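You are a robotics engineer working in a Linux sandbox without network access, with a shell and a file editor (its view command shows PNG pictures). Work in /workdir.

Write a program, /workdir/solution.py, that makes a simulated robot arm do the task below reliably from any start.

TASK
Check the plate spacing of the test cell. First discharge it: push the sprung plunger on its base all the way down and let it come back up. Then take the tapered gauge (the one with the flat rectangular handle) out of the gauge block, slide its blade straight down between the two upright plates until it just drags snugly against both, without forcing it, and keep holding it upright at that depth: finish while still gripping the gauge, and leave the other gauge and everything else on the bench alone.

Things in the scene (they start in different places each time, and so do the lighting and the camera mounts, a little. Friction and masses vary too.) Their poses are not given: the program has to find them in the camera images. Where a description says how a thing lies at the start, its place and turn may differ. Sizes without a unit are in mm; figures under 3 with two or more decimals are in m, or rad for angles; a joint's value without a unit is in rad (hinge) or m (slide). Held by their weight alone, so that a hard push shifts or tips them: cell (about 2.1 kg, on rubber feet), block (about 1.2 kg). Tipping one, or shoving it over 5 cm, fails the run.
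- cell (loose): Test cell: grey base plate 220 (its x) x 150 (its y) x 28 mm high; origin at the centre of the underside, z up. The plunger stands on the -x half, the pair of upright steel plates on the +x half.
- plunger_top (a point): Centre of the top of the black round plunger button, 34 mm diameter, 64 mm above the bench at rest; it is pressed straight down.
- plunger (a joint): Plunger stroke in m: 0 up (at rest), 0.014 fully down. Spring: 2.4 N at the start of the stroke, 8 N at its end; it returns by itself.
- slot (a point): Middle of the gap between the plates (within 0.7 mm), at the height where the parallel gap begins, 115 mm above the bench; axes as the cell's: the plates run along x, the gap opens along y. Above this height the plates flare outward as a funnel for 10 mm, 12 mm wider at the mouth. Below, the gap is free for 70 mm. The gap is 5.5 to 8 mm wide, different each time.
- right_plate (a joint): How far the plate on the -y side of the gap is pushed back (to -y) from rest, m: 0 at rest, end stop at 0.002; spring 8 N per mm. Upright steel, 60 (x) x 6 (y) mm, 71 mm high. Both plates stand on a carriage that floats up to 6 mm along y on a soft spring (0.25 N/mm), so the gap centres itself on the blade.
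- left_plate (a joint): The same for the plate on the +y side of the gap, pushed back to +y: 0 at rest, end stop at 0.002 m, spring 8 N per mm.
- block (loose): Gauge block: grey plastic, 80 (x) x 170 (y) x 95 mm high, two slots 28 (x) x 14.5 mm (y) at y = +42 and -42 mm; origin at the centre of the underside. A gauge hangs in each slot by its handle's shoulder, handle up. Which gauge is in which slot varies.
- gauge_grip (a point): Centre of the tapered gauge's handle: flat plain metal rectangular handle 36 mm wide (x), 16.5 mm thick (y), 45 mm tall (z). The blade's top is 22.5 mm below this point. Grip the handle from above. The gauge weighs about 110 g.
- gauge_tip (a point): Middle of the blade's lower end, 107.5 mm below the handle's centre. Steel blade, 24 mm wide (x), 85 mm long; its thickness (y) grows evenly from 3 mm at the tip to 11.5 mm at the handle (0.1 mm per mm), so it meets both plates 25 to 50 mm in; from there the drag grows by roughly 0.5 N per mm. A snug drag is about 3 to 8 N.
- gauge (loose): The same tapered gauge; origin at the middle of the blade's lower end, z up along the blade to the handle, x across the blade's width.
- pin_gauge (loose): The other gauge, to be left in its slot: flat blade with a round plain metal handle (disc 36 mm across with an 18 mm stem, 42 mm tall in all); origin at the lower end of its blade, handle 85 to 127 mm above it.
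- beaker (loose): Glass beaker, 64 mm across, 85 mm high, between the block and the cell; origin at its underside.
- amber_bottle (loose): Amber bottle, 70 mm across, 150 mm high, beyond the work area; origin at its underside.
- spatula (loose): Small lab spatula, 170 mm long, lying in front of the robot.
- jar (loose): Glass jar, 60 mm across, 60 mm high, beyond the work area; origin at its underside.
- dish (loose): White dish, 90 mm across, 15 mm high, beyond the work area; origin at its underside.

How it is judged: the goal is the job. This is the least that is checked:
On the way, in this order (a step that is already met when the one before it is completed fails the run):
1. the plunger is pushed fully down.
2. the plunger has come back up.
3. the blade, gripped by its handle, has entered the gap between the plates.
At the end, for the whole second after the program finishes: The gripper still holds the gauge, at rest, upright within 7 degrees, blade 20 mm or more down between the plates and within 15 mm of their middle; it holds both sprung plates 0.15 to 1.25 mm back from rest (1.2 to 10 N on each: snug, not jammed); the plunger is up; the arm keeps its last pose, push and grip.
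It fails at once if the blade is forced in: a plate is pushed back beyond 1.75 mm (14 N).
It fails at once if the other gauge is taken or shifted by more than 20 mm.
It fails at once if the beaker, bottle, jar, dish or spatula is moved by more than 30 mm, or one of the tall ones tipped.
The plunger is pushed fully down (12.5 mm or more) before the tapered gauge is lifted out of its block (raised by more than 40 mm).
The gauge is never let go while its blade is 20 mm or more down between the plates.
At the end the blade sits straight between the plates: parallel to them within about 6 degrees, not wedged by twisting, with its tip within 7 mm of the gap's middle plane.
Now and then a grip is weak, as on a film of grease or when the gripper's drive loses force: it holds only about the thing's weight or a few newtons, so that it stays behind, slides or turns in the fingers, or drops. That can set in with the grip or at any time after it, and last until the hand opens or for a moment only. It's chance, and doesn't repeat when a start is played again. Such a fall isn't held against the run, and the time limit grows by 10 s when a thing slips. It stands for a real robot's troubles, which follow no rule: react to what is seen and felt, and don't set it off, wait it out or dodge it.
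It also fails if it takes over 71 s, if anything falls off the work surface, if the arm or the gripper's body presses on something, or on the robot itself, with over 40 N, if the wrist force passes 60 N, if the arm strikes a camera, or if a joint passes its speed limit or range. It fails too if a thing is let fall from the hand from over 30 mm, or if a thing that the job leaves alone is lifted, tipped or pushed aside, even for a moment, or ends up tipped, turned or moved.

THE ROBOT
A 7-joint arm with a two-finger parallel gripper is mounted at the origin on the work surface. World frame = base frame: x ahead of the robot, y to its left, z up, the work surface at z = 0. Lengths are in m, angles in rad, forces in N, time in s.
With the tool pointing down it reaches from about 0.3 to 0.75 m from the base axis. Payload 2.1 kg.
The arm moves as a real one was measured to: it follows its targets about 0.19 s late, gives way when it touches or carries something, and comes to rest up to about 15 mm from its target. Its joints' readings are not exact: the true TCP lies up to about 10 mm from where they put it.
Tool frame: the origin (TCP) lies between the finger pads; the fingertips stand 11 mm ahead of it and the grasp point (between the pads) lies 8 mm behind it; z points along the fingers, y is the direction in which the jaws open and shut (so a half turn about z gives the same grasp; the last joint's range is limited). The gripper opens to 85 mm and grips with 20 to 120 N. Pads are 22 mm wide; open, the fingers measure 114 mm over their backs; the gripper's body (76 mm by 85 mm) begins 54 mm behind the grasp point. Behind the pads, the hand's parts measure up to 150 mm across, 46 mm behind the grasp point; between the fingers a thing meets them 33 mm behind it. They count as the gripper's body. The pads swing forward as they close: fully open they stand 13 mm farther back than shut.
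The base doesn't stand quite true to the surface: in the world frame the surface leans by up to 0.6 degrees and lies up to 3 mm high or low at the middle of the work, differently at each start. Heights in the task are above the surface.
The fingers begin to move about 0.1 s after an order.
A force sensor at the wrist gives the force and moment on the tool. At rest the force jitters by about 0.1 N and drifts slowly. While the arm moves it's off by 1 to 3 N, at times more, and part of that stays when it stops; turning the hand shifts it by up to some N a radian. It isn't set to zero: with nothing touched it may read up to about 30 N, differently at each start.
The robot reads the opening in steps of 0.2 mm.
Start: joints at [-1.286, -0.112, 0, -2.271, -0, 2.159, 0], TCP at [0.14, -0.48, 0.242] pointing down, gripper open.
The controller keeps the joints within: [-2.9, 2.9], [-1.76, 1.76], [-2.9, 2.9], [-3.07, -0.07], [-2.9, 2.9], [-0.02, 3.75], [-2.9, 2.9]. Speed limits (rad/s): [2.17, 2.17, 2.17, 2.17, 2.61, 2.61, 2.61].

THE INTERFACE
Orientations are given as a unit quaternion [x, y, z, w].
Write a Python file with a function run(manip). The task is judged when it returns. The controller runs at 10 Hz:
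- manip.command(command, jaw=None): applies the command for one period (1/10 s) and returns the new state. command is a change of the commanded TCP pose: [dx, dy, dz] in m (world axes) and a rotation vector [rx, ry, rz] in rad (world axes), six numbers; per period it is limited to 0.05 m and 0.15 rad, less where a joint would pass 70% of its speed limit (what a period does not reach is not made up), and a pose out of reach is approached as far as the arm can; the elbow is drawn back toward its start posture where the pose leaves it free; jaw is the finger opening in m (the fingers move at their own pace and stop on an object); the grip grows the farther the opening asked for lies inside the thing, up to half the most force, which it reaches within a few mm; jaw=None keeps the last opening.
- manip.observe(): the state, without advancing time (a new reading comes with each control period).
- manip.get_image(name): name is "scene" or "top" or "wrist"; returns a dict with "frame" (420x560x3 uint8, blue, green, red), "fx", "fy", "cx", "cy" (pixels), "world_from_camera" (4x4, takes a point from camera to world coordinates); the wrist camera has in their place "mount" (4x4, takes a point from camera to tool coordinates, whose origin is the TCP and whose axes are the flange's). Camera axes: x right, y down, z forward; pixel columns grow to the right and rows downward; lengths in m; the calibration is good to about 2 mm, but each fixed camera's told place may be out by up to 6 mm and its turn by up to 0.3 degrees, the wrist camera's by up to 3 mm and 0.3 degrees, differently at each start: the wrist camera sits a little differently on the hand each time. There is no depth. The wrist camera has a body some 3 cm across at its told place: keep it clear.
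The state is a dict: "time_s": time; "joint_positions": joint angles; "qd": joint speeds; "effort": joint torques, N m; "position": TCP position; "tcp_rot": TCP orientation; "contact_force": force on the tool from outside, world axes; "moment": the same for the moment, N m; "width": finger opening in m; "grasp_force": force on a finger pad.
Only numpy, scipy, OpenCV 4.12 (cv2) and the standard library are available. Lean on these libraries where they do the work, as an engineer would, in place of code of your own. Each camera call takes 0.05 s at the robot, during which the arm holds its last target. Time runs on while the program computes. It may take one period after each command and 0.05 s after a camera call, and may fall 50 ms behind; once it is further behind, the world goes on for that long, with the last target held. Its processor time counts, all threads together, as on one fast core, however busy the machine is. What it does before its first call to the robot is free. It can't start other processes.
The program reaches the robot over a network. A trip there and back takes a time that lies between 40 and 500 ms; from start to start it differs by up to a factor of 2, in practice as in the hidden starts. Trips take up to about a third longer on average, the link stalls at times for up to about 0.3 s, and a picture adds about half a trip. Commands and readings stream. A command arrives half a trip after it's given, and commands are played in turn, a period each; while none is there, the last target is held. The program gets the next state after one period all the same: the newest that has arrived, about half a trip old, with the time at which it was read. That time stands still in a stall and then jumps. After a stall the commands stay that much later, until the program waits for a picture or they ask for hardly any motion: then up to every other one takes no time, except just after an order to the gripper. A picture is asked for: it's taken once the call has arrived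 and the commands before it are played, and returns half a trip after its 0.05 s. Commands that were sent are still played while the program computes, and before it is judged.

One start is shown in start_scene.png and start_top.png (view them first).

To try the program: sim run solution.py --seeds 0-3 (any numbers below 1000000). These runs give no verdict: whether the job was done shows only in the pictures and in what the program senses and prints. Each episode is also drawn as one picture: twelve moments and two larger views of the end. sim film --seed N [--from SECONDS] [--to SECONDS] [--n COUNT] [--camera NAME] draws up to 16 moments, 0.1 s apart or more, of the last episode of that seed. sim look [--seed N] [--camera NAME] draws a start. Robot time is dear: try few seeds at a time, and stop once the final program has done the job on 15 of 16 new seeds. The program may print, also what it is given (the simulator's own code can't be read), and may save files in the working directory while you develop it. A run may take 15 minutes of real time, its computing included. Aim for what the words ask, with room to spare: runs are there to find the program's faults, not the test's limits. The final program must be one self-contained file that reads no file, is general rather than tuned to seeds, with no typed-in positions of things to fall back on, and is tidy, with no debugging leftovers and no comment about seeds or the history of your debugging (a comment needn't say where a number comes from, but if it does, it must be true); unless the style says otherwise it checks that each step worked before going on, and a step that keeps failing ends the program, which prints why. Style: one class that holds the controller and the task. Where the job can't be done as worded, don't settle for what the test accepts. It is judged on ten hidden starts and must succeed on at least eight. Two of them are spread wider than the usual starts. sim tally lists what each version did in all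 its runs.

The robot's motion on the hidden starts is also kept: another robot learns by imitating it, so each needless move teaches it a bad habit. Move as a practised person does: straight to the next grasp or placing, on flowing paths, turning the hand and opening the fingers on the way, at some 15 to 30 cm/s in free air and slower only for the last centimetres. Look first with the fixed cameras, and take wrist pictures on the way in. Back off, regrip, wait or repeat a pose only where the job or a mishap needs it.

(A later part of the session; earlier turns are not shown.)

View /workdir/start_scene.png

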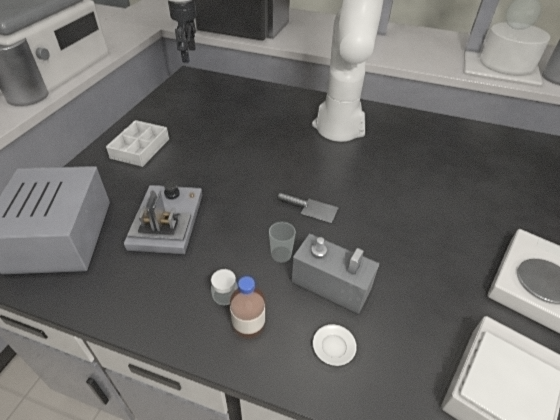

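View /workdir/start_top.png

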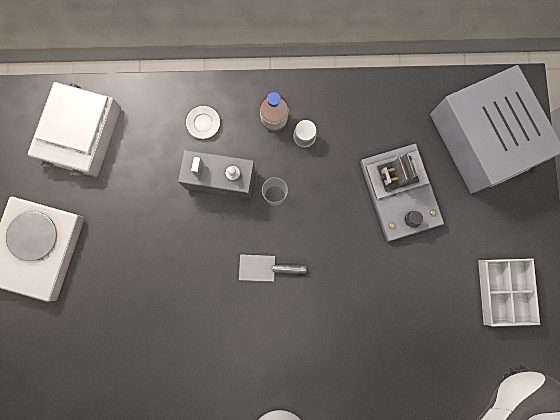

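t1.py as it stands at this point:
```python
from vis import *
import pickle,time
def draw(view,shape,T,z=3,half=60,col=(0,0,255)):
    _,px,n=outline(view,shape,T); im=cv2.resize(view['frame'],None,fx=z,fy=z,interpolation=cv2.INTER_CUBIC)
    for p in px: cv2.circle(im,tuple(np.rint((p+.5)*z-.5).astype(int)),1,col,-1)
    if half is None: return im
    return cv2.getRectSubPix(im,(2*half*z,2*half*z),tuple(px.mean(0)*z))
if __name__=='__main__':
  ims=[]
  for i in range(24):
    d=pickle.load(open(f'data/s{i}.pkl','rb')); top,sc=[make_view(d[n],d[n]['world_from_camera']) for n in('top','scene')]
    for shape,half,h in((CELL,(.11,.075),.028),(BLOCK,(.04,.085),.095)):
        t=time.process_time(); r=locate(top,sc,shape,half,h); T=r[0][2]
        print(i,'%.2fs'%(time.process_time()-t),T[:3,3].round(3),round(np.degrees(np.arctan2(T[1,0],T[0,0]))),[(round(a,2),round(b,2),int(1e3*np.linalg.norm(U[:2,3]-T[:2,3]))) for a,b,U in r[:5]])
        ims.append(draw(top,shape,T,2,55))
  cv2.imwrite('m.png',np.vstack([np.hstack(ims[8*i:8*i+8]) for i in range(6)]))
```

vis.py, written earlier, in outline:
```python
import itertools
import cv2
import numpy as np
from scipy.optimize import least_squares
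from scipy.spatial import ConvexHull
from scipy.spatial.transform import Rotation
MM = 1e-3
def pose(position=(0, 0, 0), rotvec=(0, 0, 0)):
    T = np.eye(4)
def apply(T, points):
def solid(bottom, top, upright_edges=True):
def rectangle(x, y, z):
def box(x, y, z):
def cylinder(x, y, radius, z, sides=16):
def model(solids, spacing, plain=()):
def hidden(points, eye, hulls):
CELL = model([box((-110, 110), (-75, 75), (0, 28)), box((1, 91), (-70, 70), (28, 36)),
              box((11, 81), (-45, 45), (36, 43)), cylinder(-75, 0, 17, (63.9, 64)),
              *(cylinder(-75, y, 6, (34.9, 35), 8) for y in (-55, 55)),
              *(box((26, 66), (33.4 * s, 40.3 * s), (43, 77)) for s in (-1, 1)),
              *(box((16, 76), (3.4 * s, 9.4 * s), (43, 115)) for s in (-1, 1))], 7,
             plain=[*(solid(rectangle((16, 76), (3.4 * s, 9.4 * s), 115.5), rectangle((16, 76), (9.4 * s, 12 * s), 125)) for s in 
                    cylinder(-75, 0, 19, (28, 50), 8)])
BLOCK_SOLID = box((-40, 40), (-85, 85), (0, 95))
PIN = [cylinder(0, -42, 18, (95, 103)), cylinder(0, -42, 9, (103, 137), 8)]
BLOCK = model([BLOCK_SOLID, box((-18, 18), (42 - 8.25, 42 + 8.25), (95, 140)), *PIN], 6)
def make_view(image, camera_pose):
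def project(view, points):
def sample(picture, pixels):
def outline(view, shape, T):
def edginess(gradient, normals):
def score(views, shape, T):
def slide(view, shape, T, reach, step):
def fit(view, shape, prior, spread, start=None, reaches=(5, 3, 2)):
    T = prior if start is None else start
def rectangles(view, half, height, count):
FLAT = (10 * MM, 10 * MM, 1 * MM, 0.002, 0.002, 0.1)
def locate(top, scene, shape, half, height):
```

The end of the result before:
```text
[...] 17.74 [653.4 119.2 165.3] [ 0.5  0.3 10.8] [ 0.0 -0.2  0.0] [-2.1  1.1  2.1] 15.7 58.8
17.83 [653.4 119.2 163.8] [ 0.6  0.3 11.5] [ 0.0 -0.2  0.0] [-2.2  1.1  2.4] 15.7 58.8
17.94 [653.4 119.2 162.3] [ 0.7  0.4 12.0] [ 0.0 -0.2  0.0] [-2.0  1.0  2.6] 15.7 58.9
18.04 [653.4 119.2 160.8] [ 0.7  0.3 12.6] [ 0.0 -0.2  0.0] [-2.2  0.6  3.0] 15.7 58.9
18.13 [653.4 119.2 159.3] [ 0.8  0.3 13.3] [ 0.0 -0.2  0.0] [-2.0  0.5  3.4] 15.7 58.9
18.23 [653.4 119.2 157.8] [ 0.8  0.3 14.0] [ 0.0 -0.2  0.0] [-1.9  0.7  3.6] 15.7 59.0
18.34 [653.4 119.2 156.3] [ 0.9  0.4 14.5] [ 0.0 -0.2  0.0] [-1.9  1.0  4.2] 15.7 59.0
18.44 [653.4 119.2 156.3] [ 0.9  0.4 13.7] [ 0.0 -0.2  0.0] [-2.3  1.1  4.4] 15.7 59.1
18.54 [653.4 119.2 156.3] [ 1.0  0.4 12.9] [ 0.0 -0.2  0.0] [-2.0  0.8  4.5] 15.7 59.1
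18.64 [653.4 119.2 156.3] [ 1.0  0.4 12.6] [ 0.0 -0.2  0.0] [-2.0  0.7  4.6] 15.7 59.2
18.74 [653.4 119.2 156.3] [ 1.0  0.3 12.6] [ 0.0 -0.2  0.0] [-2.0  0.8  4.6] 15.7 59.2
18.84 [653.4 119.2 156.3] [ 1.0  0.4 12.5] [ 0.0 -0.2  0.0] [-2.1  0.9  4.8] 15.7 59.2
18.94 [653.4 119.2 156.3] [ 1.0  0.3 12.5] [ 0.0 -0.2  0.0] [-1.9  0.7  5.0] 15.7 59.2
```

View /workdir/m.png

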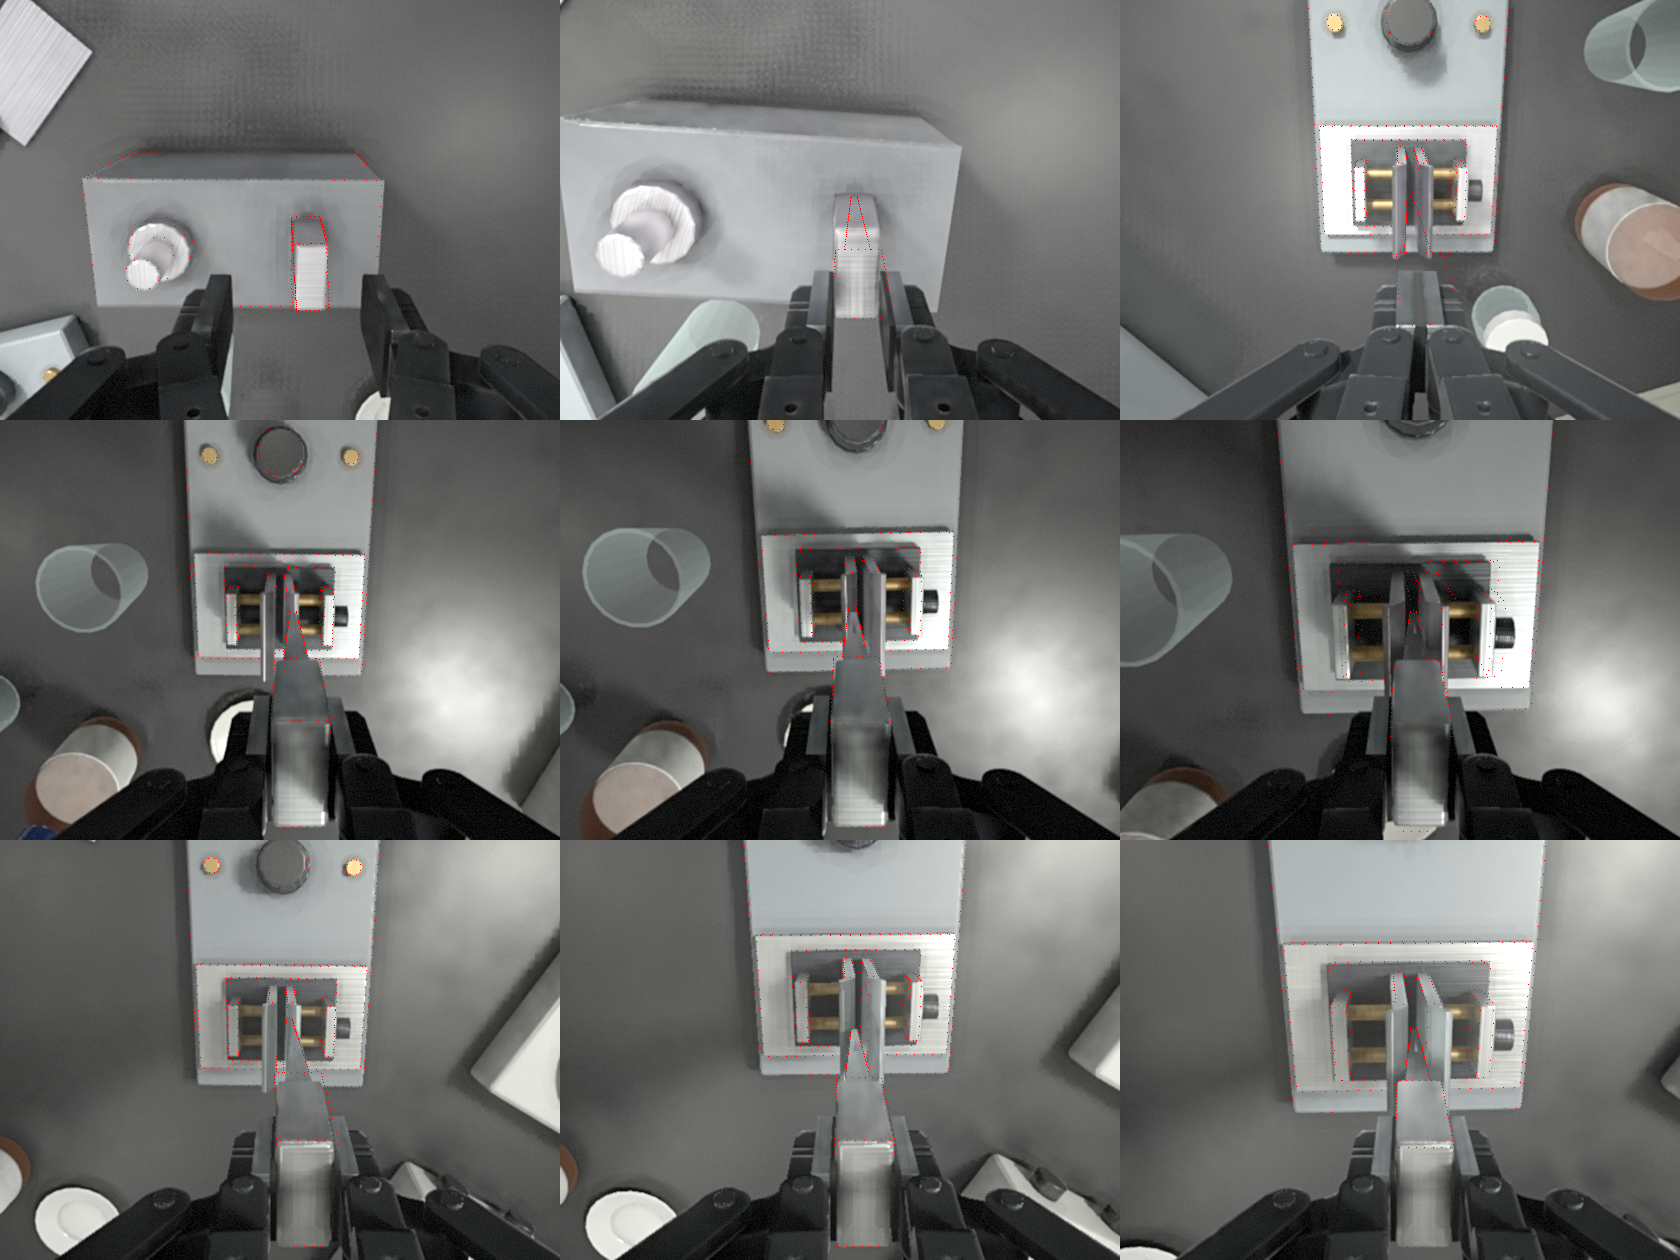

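```bash
cd /workdir; sim tally | tail -4; cat > t4.py <<'E'
from t1 import *
exec(open('v1.py').read())
np.set_printoptions(precision=1,suppress=True,linewidth=170,floatmode='fixed')
for sd in (1,2,3,9,11,22):
    L=pickle.load(open(f'data/r{sd}.pkl','rb')); S=L['steps']
    H=lambda s:pose(s['position'],Rotation.from_quat(s['tcp_rot']).as_rotvec())
    C=H(L['pics'][0][2]); out=[]
    k=[i for i,s in enumerate(S) if s[2]['grasp_force']>40][0]
    for i,(c,j,s,T) in enumerate(S):
        C=moved(C,c)
        if k-8<=i<k+10 and (i>=k+1 or i%3==0):
            d=difference(H(s),C); e=difference(H(s),T); r=T[:3,3]*[1,1,0]; rad=np.linalg.norm(r); r/=rad; t=np.cross(UP,r)
            print(sd,i-k,'r %.2f z %.0f'%(rad,s['position'][2]*1e3),np.array([d[:3]@r*1e3,d[:3]@t*1e3,np.degrees(d[3:]@t)]),np.array([e[:3]@r*1e3,e[:3]@t*1e3,np.degrees(e[3:]@t)]),s['contact_force']-S[k][2]['contact_force'])
E
python3 t4.py
```

```text
version 3, ex1.py: 1 runs, on seeds 0; peak wrist force 20 N, highest fall 0 mm, largest shift of a thing to be left alone 0 mm
version 4, dev.py: 1 runs, on seeds 1; peak wrist force 23 N, highest fall 0 mm, largest shift of a thing to be left alone 0 mm
version 5, dev.py: 6 runs, on seeds 2-4,9,11,22; peak wrist force 21 N, highest fall 0 mm, largest shift of a thing to be left alone 0 mm
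The program as it stands hasn't run.
1 -6 r 0.51 z 136 [-9.0 -3.6  0.8] [-3.4 -0.1  0.1] [-0.0 -0.0  1.3]
1 -3 r 0.51 z 118 [-7.9 -1.6  1.0] [-1.5  1.3  0.3] [0.2 0.3 0.3]
1 0 r 0.51 z 117 [-7.5 -1.2  1.1] [-0.4  1.0  0.1] [0.0 0.0 0.0]
1 1 r 0.51 z 117 [-7.5 -1.1  1.1] [-0.4  0.9  0.1] [-0.2  0.6  0.2]
1 2 r 0.51 z 117 [-7.5 -0.9  1.1] [-0.4  0.9  0.1] [-0.5  0.5  0.6]
1 3 r 0.51 z 117 [-7.2 -0.7  1.1] [0.0 0.9 0.1] [-1.1  0.9 -1.0]
1 4 r 0.51 z 120 [-5.2 -0.4  0.9] [ 1.9  1.2 -0.1] [-3.2  0.4 -2.8]
1 5 r 0.51 z 126 [-4.5 -0.7  1.0] [2.1 0.6 0.0] [-3.0  0.5 -2.3]
1 6 r 0.51 z 139 [-4.0 -1.3  1.1] [2.2 0.0 0.1] [-3.0 -0.0 -1.4]
1 7 r 0.51 z 173 [-4.4 -1.0  0.9] [ 1.5  0.4 -0.1] [-2.9 -0.2 -0.0]
1 8 r 0.51 z 181 [-4.6 -0.5  0.7] [ 1.0  0.8 -0.3] [-2.6  0.6 -1.7]
1 9 r 0.51 z 190 [-4.4 -0.5  0.7] [ 1.1  0.6 -0.2] [-1.7 -0.0 -4.5]
2 -8 r 0.68 z 153 [-3.0 -4.3  1.1] [ 3.2 -2.8  0.3] [ 0.6  0.7 -2.1]
2 -5 r 0.68 z 128 [-3.6 -4.5  1.2] [ 1.3 -1.8  0.2] [-0.9  1.1 -1.4]
2 -2 r 0.68 z 122 [-3.3 -4.7  1.2] [ 1.0 -0.9  0.1] [ 0.3  0.8 -1.4]
2 1 r 0.68 z 122 [-1.7 -3.8  1.1] [ 1.6 -0.0  0.0] [-0.2  0.5 -0.2]
2 2 r 0.68 z 122 [-1.4 -3.8  1.1] [ 1.6 -0.0  0.0] [ 0.1  0.3 -0.8]
2 3 r 0.68 z 123 [-0.9 -3.6  1.1] [ 1.8  0.1 -0.0] [-0.1  0.5 -3.8]
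2 4 r 0.68 z 127 [ 0.7 -3.1  0.7] [ 3.2  0.6 -0.4] [-0.1  0.4 -3.7]
2 5 r 0.68 z 139 [ 2.7 -3.3  0.1] [ 4.6  0.2 -0.9] [-0.8  1.2 -2.5]
2 6 r 0.68 z 155 [ 3.5 -3.2 -0.3] [ 4.6  0.4 -1.1] [ 0.2  0.2 -3.3]
2 7 r 0.68 z 187 [ 3.1 -3.1 -0.7] [ 3.6  0.4 -1.3] [ 0.4  0.5 -1.8]
2 8 r 0.68 z 196 [ 2.9 -3.1 -1.0] [ 2.5  0.3 -1.2] [-0.7  0.7 -2.7]
2 9 r 0.68 z 206 [ 2.4 -2.6 -0.6] [ 1.8  0.7 -0.8] [ 0.5  1.3 -4.6]
3 -7 r 0.68 z 148 [-2.5 -2.8  1.1] [2.3 0.2 0.5] [-0.3 -0.5 -1.0]
3 -4 r 0.68 z 124 [-2.7 -3.2  1.2] [1.0 0.2 0.4] [ 0.5 -0.9 -1.7]
3 -1 r 0.68 z 120 [-1.9 -1.6  1.1] [1.4 1.2 0.1] [ 0.6 -0.7 -1.2]
3 1 r 0.68 z 120 [-0.8 -1.0  1.1] [1.7 1.2 0.1] [ 0.3 -0.3  0.7]
3 2 r 0.68 z 120 [-0.4 -0.7  1.1] [1.7 1.2 0.1] [-0.1 -0.5  0.3]
3 3 r 0.68 z 121 [ 0.1 -0.5  1.0] [1.8 1.2 0.0] [ 0.2 -1.0 -3.1]
3 4 r 0.68 z 124 [ 1.4 -0.3  0.8] [ 2.9  1.3 -0.2] [ 0.1 -0.6 -3.7]
3 5 r 0.68 z 133 [ 2.2 -0.3  0.4] [ 3.2  1.1 -0.5] [-0.9 -1.3 -5.6]
3 6 r 0.68 z 146 [ 2.2 -0.5  0.2] [ 2.7  0.8 -0.7] [ 0.5 -0.5 -5.1]
3 7 r 0.68 z 183 [ 0.8 -0.2 -0.2] [ 1.1  1.1 -0.9] [-0.4 -0.7 -1.8]
3 8 r 0.68 z 189 [ 0.4  0.3 -0.5] [ 0.5  1.3 -1.0] [ 0.1 -0.3 -3.5]
3 9 r 0.68 z 198 [ 0.9  0.1 -0.5] [ 1.0  0.9 -0.8] [-0.0 -0.4 -5.1]
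9 -7 r 0.70 z 148 [-2.5 -4.6  1.2] [ 1.6 -0.6  0.5] [ 0.7 -1.2 -0.6]
9 -4 r 0.70 z 125 [-3.6 -2.2  1.2] [0.1 1.7 0.4] [-0.2  0.0 -1.7]
9 -1 r 0.70 z 123 [-2.7 -0.5  1.1] [0.8 1.8 0.1] [-0.1 -0.6 -1.3]
9 1 r 0.70 z 124 [-1.8 -0.4  1.0] [1.2 1.4 0.0] [-0.5 -0.5  0.6]
9 2 r 0.70 z 124 [-1.5 -0.1  1.0] [1.2 1.4 0.0] [-0.5 -0.4  0.8]
9 3 r 0.70 z 124 [-1.1  0.1  1.0] [1.4 1.4 0.0] [ 0.3 -1.1 -2.5]
9 4 r 0.70 z 128 [0.2 0.4 0.7] [ 2.5  1.5 -0.3] [-0.1 -0.6 -3.8]
9 5 r 0.70 z 138 [ 1.5 -0.2  0.2] [ 3.3  0.7 -0.6] [-1.4 -0.5 -2.7]
9 6 r 0.70 z 151 [ 2.1 -0.7 -0.0] [ 3.4  0.3 -0.8] [-0.6 -1.3 -4.2]
9 7 r 0.70 z 186 [ 1.6 -0.6 -0.4] [ 2.4  0.4 -1.0] [-0.6 -1.1 -0.5]
9 8 r 0.70 z 192 [ 1.7 -0.2 -0.7] [ 2.0  0.6 -1.1] [ 0.2 -1.3 -2.5]
9 9 r 0.70 z 204 [ 2.4 -0.2 -0.6] [ 2.5  0.5 -0.8] [-1.5 -1.1 -5.0]
11 -6 r 0.73 z 131 [-10.2  -4.7   1.3] [ 0.5 -1.1  0.3] [0.8 0.7 0.2]
11 -3 r 0.73 z 116 [-6.5 -4.4  1.3] [ 2.7 -0.4  0.2] [0.5 0.4 0.1]
11 0 r 0.73 z 115 [-4.0 -5.0  1.3] [ 2.9 -1.2  0.1] [0.0 0.0 0.0]
11 1 r 0.73 z 115 [-3.5 -5.6  1.3] [ 3.0 -1.2  0.1] [-0.4 -0.4  1.9]
11 2 r 0.73 z 115 [-3.0 -5.9  1.3] [ 2.9 -1.2  0.1] [ 0.2 -0.8  1.6]
11 3 r 0.73 z 116 [-2.2 -6.0  1.3] [ 3.1 -1.1  0.1] [-0.3 -1.1 -2.3]
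11 4 r 0.73 z 120 [-1.0 -6.7  1.1] [ 3.9 -1.6 -0.2] [-0.3 -2.4 -3.2]
11 5 r 0.73 z 129 [ 0.0 -7.1  0.8] [ 4.4 -1.9 -0.4] [-0.3 -1.5 -3.1]
11 6 r 0.73 z 145 [ 0.8 -6.8  0.4] [ 4.5 -1.3 -0.7] [ 0.7 -0.2 -2.5]
11 7 r 0.73 z 180 [ 1.1 -5.3 -0.3] [ 4.3  0.3 -1.3] [-0.2  0.3  0.0]
11 8 r 0.73 z 188 [ 1.7 -4.4 -0.7] [ 3.8  1.1 -1.3] [-0.1  0.5 -1.8]
11 9 r 0.73 z 199 [ 2.3 -2.9 -0.6] [ 4.0  2.3 -1.0] [ 0.1  1.3 -3.4]
22 -8 r 0.68 z 149 [-7.9 -3.1  1.2] [-0.6  0.2  0.6] [ 1.0 -0.7 -1.0]
22 -5 r 0.68 z 125 [-3.3 -2.9  1.2] [2.8 0.6 0.3] [ 0.8 -0.8 -0.8]
22 -2 r 0.68 z 119 [-0.8 -1.1  1.2] [3.2 1.5 0.2] [ 1.2 -0.3 -1.0]
22 1 r 0.68 z 119 [ 2.0 -0.0  1.0] [3.8 1.6 0.0] [ 0.3 -0.5  0.5]
22 2 r 0.68 z 119 [2.7 0.3 1.0] [3.8 1.6 0.0] [ 0.3 -0.4  0.4]
22 3 r 0.68 z 119 [3.5 0.5 1.0] [ 3.9  1.6 -0.0] [ 0.6 -0.1 -2.5]
22 4 r 0.68 z 123 [5.1 1.0 0.7] [ 4.9  1.9 -0.3] [ 0.5  0.0 -3.8]
22 5 r 0.68 z 132 [6.5 1.3 0.2] [ 5.6  1.9 -0.7] [ 1.2 -1.1 -3.5]
22 6 r 0.68 z 146 [ 7.1  1.0 -0.2] [ 5.4  1.3 -1.0] [ 0.9 -1.4 -1.1]
22 7 r 0.68 z 183 [ 4.9  1.3 -0.8] [ 2.6  1.5 -1.4] [ 1.8 -0.3 -0.4]
22 8 r 0.68 z 190 [ 4.2  1.7 -1.2] [ 1.3  1.5 -1.4] [ 0.8 -0.9 -2.9]
22 9 r 0.68 z 198 [ 3.2  0.8 -0.9] [ 0.3  0.5 -1.0] [ 0.0 -0.8 -3.6]
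```

```bash
cd /workdir; cat >> vis.py <<'E'

def search(view, shape, T, *ticks):
    """Best of a grid of offsets from T, in T's axes: lists of shifts along x, y, z and of turns about them."""
    points, pixels, normals = outline(view, shape, T)
    if len(points) < 8:
        return T
    grid = np.array(list(itertools.product(*ticks, *[[0]] * (6 - len(ticks)))), float)
    placed = Rotation.from_rotvec(grid[:, 3:]).as_matrix() @ points.T + grid[:, :3, None]
    gradient = cv2.GaussianBlur(view["gradient"], (0, 0), BLUR)
    match = edginess(sample(gradient, project(view, apply(T, placed.transpose(0, 2, 1)))), normals).mean(1)
    return T @ pose(*np.split(grid[match.argmax()], 2))
BLUR=1.0
E
cat > t5.py <<'E'
from t1 import *
exec(open('v1.py').read())
np.set_printoptions(precision=1,suppress=True,linewidth=170,floatmode='fixed')
G2=model([box((-18,18),(-8.25,8.25),(-22.5,22.5)),solid(rectangle((-12,12),(-1.5,1.5),-107.5),rectangle((-12,12),(-5.75,5.75),-22.5))],2)
# weight cross edges
cross=np.abs(G2['tangents'][:,1])>.9
def dense(n):
    return dict(G2,points=np.vstack([G2['points']]+[G2['points'][cross]+[0,d,0] for d in n]),tangents=np.vstack([G2['tangents']]+[G2['tangents'][cross] for d in n]))
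G3=dense([-.0005,.0005,.0002,-.0002])
ims=[]
for sd in (1,2,3,9,11,22):
    L=pickle.load(open(f'data/r{sd}.pkl','rb')); W=[p for p in L['pics'] if p[0]=='wrist'][3:]
    for i,(_,c,a,s) in enumerate(W):
        v=make_view(c,c['mount']); v['covers']=[]
        T=pose((0,0,-.003))@DOWNWARD; o=[]
        t=time.process_time()
        A=search(v,G3,T,[0],np.arange(-4,4.1,.5)*MM,[0])
        A=search(v,G3,A,np.arange(-7.5,8,1.5)*MM,[0],np.arange(-34,19,2)*MM,[0],np.radians(np.arange(-12,13,2)))
        B=fit(v,G3,A,(.003,.002,.003,.01,.03,.01),reaches=(4,3,2))
        print(sd,i,show(A),show(B),'%.2f'%score([v],G3,B),'%.3f'%(time.process_time()-t))
        ims.append(draw(v,G3,B,2,None)[320:,490:700])
cv2.imwrite('m.png',np.vstack([np.hstack(ims[8*i:8*i+8]) for i in range(3)]))
E
OMP_NUM_THREADS=1 python3 t5.py
```

View /workdir/m.png

```text
1 0 [  7.5   2.0   5.0 180.0   0.0   0.0] [  4.6   2.6  -0.6 179.8   1.2  -0.0] 0.53 0.146
1 1 [  6.0   2.5   3.0 180.0   0.0   0.0] [  4.5   2.7  -1.0 179.9   1.1   0.1] 0.54 0.084
1 2 [  6.0   2.5   3.0 180.0   0.0   0.0] [   3.7    2.6   -1.0 -179.8   -0.1   -0.2] 0.59 0.077
1 3 [  1.5   3.0   3.0 180.0  -8.0   0.0] [  0.3   2.8   0.6 179.7  -7.8  -0.1] 0.47 0.077
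2 0 [  0.0   0.0   5.0 180.0   2.0   0.0] [ -1.0   0.2   3.6 180.0   1.6  -0.0] 0.46 0.078
2 1 [  1.5  -0.5   9.0 180.0   0.0   0.0] [  -0.8   -0.0    4.3 -179.8    1.3    0.1] 0.48 0.078
2 2 [  0.0  -0.5   5.0 180.0   0.0   0.0] [  -1.2    0.1    2.1 -179.9    0.0   -0.1] 0.61 0.080
2 3 [  0.0  -0.5   5.0 180.0   0.0   0.0] [  -1.6    0.1    1.6 -179.7    0.0   -0.2] 0.63 0.080
3 0 [  0.0   0.5   3.0 180.0   2.0   0.0] [ -1.4   0.7   0.4 179.8   2.0  -0.0] 0.49 0.082
3 1 [  0.0   0.5   3.0 180.0   2.0   0.0] [  -1.7    0.6    0.5 -179.9    1.4   -0.1] 0.56 0.083
3 2 [  1.5   0.5   5.0 180.0  -2.0   0.0] [  0.1   0.6   2.9 179.9  -2.3  -0.1] 0.54 0.085
3 3 [  0.0   0.5   1.0 180.0   0.0   0.0] [  -0.1    0.5    2.4 -179.9    0.1   -0.0] 0.58 0.082
9 0 [ -3.0   0.5  -5.0 180.0   2.0   0.0] [  -3.0    0.4   -4.3 -179.6    1.8    0.4] 0.37 0.109
9 1 [  1.5  -0.5   5.0 180.0   0.0   0.0] [  0.7  -0.6   3.1 179.8   0.9  -0.3] 0.54 0.088
9 2 [  1.5  -0.5   5.0 180.0   0.0   0.0] [ -0.9  -0.6   1.6 179.8  -0.4  -0.4] 0.54 0.084
9 3 [  1.5  -0.5   5.0 180.0   0.0   0.0] [   0.3   -0.6    2.7 -179.9    0.4   -0.0] 0.58 0.082
11 0 [  0.0   0.0   5.0 180.0   2.0   0.0] [ -0.9   0.1   3.6 179.9   1.0  -0.0] 0.42 0.080
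11 1 [ -1.5   0.0   5.0 180.0  -2.0   0.0] [ -1.1  -0.0   5.7 179.9  -1.5  -0.0] 0.52 0.122
11 2 [ -1.5   0.0   3.0 180.0   0.0   0.0] [  -1.0    0.0    3.6 -179.9    0.7    0.3] 0.55 0.080
11 3 [ -1.5   0.0   9.0 180.0  -6.0   0.0] [ -2.4  -0.1   7.1 179.9  -5.5   0.1] 0.51 0.077
22 0 [  3.0  -0.5  11.0 180.0  -2.0   0.0] [  1.5  -0.2   8.0 179.8  -0.9   0.4] 0.46 0.078
22 1 [  3.0  -0.5   9.0 180.0  -4.0   0.0] [  3.0  -0.2   9.2 179.9  -3.5   0.6] 0.54 0.080
22 2 [  0.0  -0.5  13.0 180.0 -12.0   0.0] [   1.3   -0.3   12.4 -179.9   -9.5   -0.1] 0.41 0.084
22 3 [ -4.5   0.0   5.0 180.0 -12.0   0.0] [  -4.2    0.1    6.9 -179.5  -13.5   -0.6] 0.50 0.084
```

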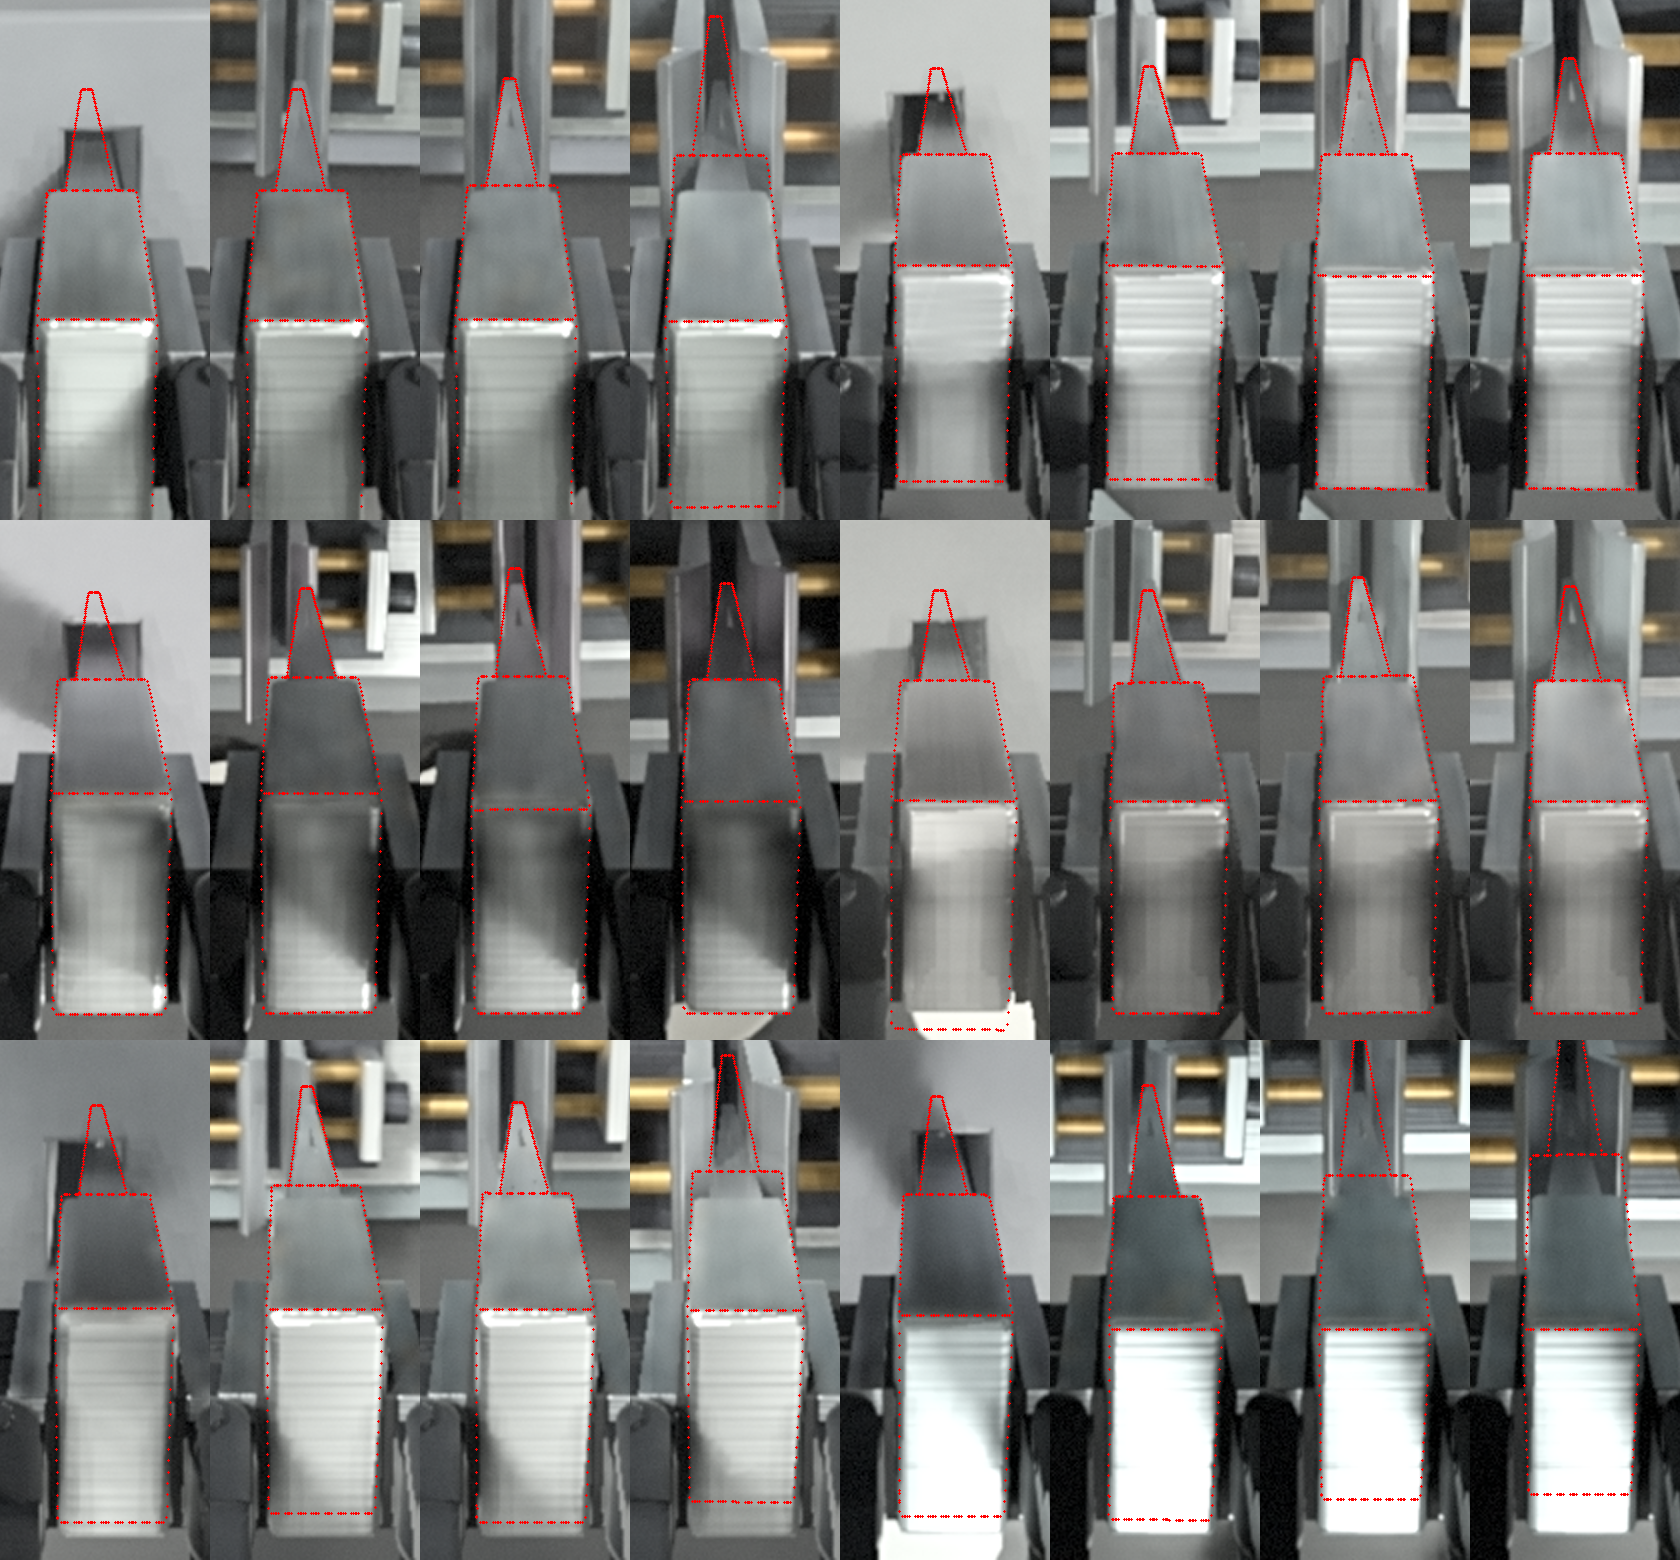

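```bash
cd /workdir; cat > t5.py <<'E'
from t1 import *
import vis
exec(open('v1.py').read())
np.set_printoptions(precision=1,suppress=True,linewidth=170,floatmode='fixed')
def mk(b):
  G2=model([box((-18+b,18-b),(-8.25+b*.5,8.25-b*.5),(-22.5+b,22.5-b)),solid(rectangle((-12,12),(-1.5,1.5),-107.5),rectangle((-12,12),(-5.75,5.75),-22.5))],2)
  cross=np.abs(G2['tangents'][:,1])>.9; n=[-.0005,.0005,.0002]
  return dict(G2,points=np.vstack([G2['points']]+[G2['points'][cross]+[0,d,0] for d in n]),tangents=np.vstack([G2['tangents']]+[G2['tangents'][cross] for d in n]))
for b in (.4,.8):
 G3=mk(b);ims=[]; print(b)
 for sd in (1,2,3,9,11,22):
    L=pickle.load(open(f'data/r{sd}.pkl','rb')); W=[p for p in L['pics'] if p[0]=='wrist'][3:]
    T=pose((0,0,-.003))@DOWNWARD
    for i,(_,c,a,s) in enumerate(W):
        v=make_view(c,c['mount']); v['covers']=[]
        t=time.process_time()
        if i==0:
            A=search(v,G3,T,np.arange(-7,7.1,1)*MM,np.arange(-3,3.1,1)*MM,np.arange(-6,6.1,1)*MM)
            T=B=fit(v,G3,A,(.003,.002,.003,.005,.005,.005),reaches=(3,2))
        else:
            A=search(v,G3,T,[0],[0],np.arange(-34,19,1)*MM,[0],np.radians(np.arange(-12,13,1)))
            B=fit(v,G3,A,(.001,.001,.002,.005,.02,.005),reaches=(3,2))
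        print(sd,i,show(np.linalg.inv(T)@A),show(B),'%.2f %.2f'%(score([v],G3,T),score([v],G3,B)),'%.3f'%(time.process_time()-t))
        ims.append(draw(v,G3,B,2,None)[320:,490:700])
cv2.imwrite('m.png',np.vstack([np.hstack(ims[8*i:8*i+8]) for i in range(3)]))
E
OMP_NUM_THREADS=1 python3 t5.py
```

```text
0.4
1 0 [ 0.2 -0.1 -0.5  0.1 -0.0  0.1] [  5.8   1.9   2.5 179.9  -0.0   0.1] 0.48 0.48 0.057
1 1 [-0.0  0.0  0.0  0.0  0.0  0.0] [  5.8   2.2   2.5 179.8  -0.2   0.2] 0.56 0.58 0.035
1 2 [-0.0  0.0  0.0  0.0  0.0  0.0] [  5.3   2.2   1.9 179.9  -0.4   0.1] 0.62 0.64 0.034
1 3 [-0.0  0.0  0.0  0.0  0.0  0.0] [  5.7   2.1   2.2 179.9  -0.3   0.1] 0.57 0.61 0.031
2 0 [ 1.8  0.3 -3.6 -0.1  0.1 -0.1] [  -2.8    0.3   -0.6 -179.9    0.1   -0.1] 0.54 0.54 0.036
2 1 [ 0.0  0.0  0.0 -0.0  0.0 -0.0] [  -2.9    0.1   -0.8 -179.8    0.4   -0.0] 0.60 0.61 0.043
2 2 [ 0.0  0.0  0.0 -0.0  0.0 -0.0] [  -2.9    0.2   -0.8 -179.8    0.4   -0.0] 0.59 0.63 0.036
2 3 [ 0.0  0.0  0.0 -0.0  0.0 -0.0] [  -3.2    0.2   -1.1 -179.7    0.2   -0.1] 0.60 0.62 0.036
3 0 [-1.0  0.2  1.3  0.3  0.3 -0.1] [ -0.0   0.2   4.3 179.7   0.3  -0.1] 0.37 0.37 0.037
3 1 [ 0.0  0.0  2.0 -0.0  2.0  0.0] [  -0.7    0.5    1.0 -179.9   -0.8   -0.2] 0.48 0.56 0.038
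3 2 [ 0.0  0.0  2.0 -0.0  2.0  0.0] [ -0.6   0.6   1.2 179.8  -2.2  -0.1] 0.43 0.59 0.036
3 3 [ 0.0  0.0  2.0 -0.0  1.0  0.0] [  -1.0    0.6    0.9 -179.9   -0.9   -0.2] 0.46 0.54 0.036
9 0 [ 1.1  0.6 -2.1  0.1  0.3 -0.1] [ -1.1  -0.4   0.9 179.9   0.3  -0.1] 0.50 0.50 0.034
9 1 [ 0.0  0.0  1.0 -0.0 -1.0 -0.0] [ -1.1  -0.5   0.3 179.9   0.9  -0.2] 0.54 0.56 0.034
9 2 [ 0.0  0.0 -0.0 -0.0  0.0 -0.0] [ -2.0  -0.3  -0.5 179.9  -0.0  -0.2] 0.56 0.56 0.034
9 3 [ 0.0  0.0 -0.0 -0.0  0.0 -0.0] [  -1.4   -0.4    0.1 -180.0    0.4   -0.1] 0.57 0.59 0.036
11 0 [ 0.2  0.2  0.6 -0.1  0.0  0.1] [  -2.2    0.2    2.6 -179.9    0.0    0.1] 0.39 0.39 0.033
11 1 [ 0.0  0.0  4.0 -0.0  1.0  0.0] [  -2.4    0.1   -1.7 -179.9   -0.8    0.0] 0.52 0.59 0.035
11 2 [ 0.0  0.0  4.0 -0.0 -1.0 -0.0] [  -3.3    0.1   -2.8 -179.9    0.7    0.0] 0.50 0.59 0.035
11 3 [ 0.0  0.0  4.0 -0.0  3.0 -0.0] [  -1.4    0.2   -0.3 -179.9   -2.7    0.1] 0.43 0.53 0.036
22 0 [ 0.3 -0.1 -0.3  0.1 -0.1  0.0] [ -1.3  -0.1   2.7 179.9  -0.1   0.0] 0.50 0.50 0.033
22 1 [ 0.0  0.0  2.0  0.0  2.0 -0.0] [  -1.6    0.1    0.0 -179.9   -1.9   -0.0] 0.52 0.63 0.035
22 2 [ 0.0  0.0  2.0 -0.0  1.0 -0.0] [  -1.3    0.1    0.1 -179.9   -1.5   -0.0] 0.38 0.52 0.034
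22 3 [ 0.0  0.0  2.0  0.0  3.0 -0.0] [  -1.9    0.2   -0.1 -179.8   -2.6   -0.1] 0.40 0.56 0.036
0.8
1 0 [ 0.0  0.1 -0.2  0.2  0.0  0.1] [  4.0   2.1  -0.2 179.8   0.0   0.1] 0.49 0.49 0.030
1 1 [ 0.0  0.0  0.0 -0.0  0.0 -0.0] [  3.9   2.2  -0.5 179.8   0.0   0.2] 0.57 0.58 0.025
1 2 [ 0.0  0.0  0.0 -0.0  0.0 -0.0] [  3.6   2.2  -0.9 179.9  -0.0   0.2] 0.64 0.65 0.025
1 3 [ 0.0  0.0  0.0 -0.0  0.0 -0.0] [  3.6   2.2  -1.2 179.8   0.1   0.1] 0.58 0.61 0.026
2 0 [ 0.5  0.3 -1.3 -0.1  0.2 -0.1] [  -4.5    0.4   -3.3 -179.9    0.2   -0.1] 0.54 0.54 0.030
2 1 [-0.0  0.0 -0.0 -0.0 -1.0  0.0] [  -4.5    0.2   -3.5 -179.8    0.6   -0.1] 0.58 0.60 0.031
2 2 [-0.0  0.0 -0.0 -0.0 -1.0  0.0] [  -4.6    0.2   -3.6 -179.8    0.5   -0.1] 0.59 0.62 0.029
2 3 [-0.0  0.0 -0.0 -0.0  0.0  0.0] [  -5.0    0.3   -4.0 -179.7    0.2   -0.2] 0.58 0.58 0.029
3 0 [ 0.6 -0.3 -0.5 -0.1 -0.0 -0.0] [  -3.6    0.7   -3.5 -179.9   -0.0   -0.0] 0.46 0.46 0.030
3 1 [ 0.0  0.0 -1.0  0.0 -2.0 -0.0] [  -4.3    0.7   -4.2 -179.9    2.2   -0.0] 0.53 0.58 0.033
3 2 [ 0.0  0.0  0.0  0.0  1.0 -0.0] [ -2.9   0.8  -2.3 179.9  -1.4  -0.1] 0.51 0.59 0.034
3 3 [ 0.0  0.0 -1.0  0.0 -2.0 -0.0] [  -3.8    0.7   -3.1 -179.8    1.3   -0.1] 0.53 0.57 0.030
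9 0 [-0.2 -0.3  0.1 -0.1  0.3 -0.1] [  -2.8   -0.3   -1.9 -179.9    0.3   -0.1] 0.50 0.50 0.031
9 1 [ 0.0  0.0  1.0  0.0 -1.0 -0.0] [  -2.8   -0.4   -2.5 -180.0    1.0   -0.2] 0.54 0.58 0.034
9 2 [ 0.0  0.0  0.0  0.0  0.0 -0.0] [ -3.4  -0.2  -2.9 180.0   0.3  -0.2] 0.58 0.58 0.036
9 3 [ 0.0  0.0  0.0  0.0  0.0 -0.0] [  -3.1   -0.3   -2.8 -179.9    0.6   -0.0] 0.58 0.59 0.035
11 0 [ 1.4  0.1 -1.9  0.1  0.0 -0.1] [ -4.4   0.1  -4.9 179.9   0.0  -0.1] 0.46 0.46 0.036
11 1 [-0.0  0.0  0.0  0.0  1.0  0.0] [  -4.1    0.1   -4.4 -180.0   -0.3   -0.1] 0.57 0.59 0.037
11 2 [-0.0  0.0 -1.0  0.0 -2.0  0.0] [  -4.2    0.1   -2.2 -179.9    1.4    0.0] 0.56 0.57 0.036
11 3 [-0.0  0.0  0.0  0.0  1.0  0.0] [ -4.2   0.0  -4.5 179.7  -0.8  -0.1] 0.51 0.55 0.037
22 0 [ 0.2 -0.0 -0.5 -0.1 -0.1  0.0] [  -3.2   -0.0   -0.5 -179.9   -0.1    0.0] 0.50 0.50 0.033
22 1 [-0.0  0.0  2.0  0.0  1.0 -0.0] [  -3.3    0.2   -2.9 -179.8   -1.6   -0.0] 0.53 0.61 0.036
22 2 [-0.0  0.0  2.0  0.0  2.0 -0.0] [  -3.4    0.2   -3.0 -179.8   -1.8   -0.0] 0.40 0.52 0.041
22 3 [-0.0  0.0  2.0  0.0  2.0 -0.0] [  -3.6    0.4   -3.0 -179.7   -2.4   -0.1] 0.42 0.55 0.037
```

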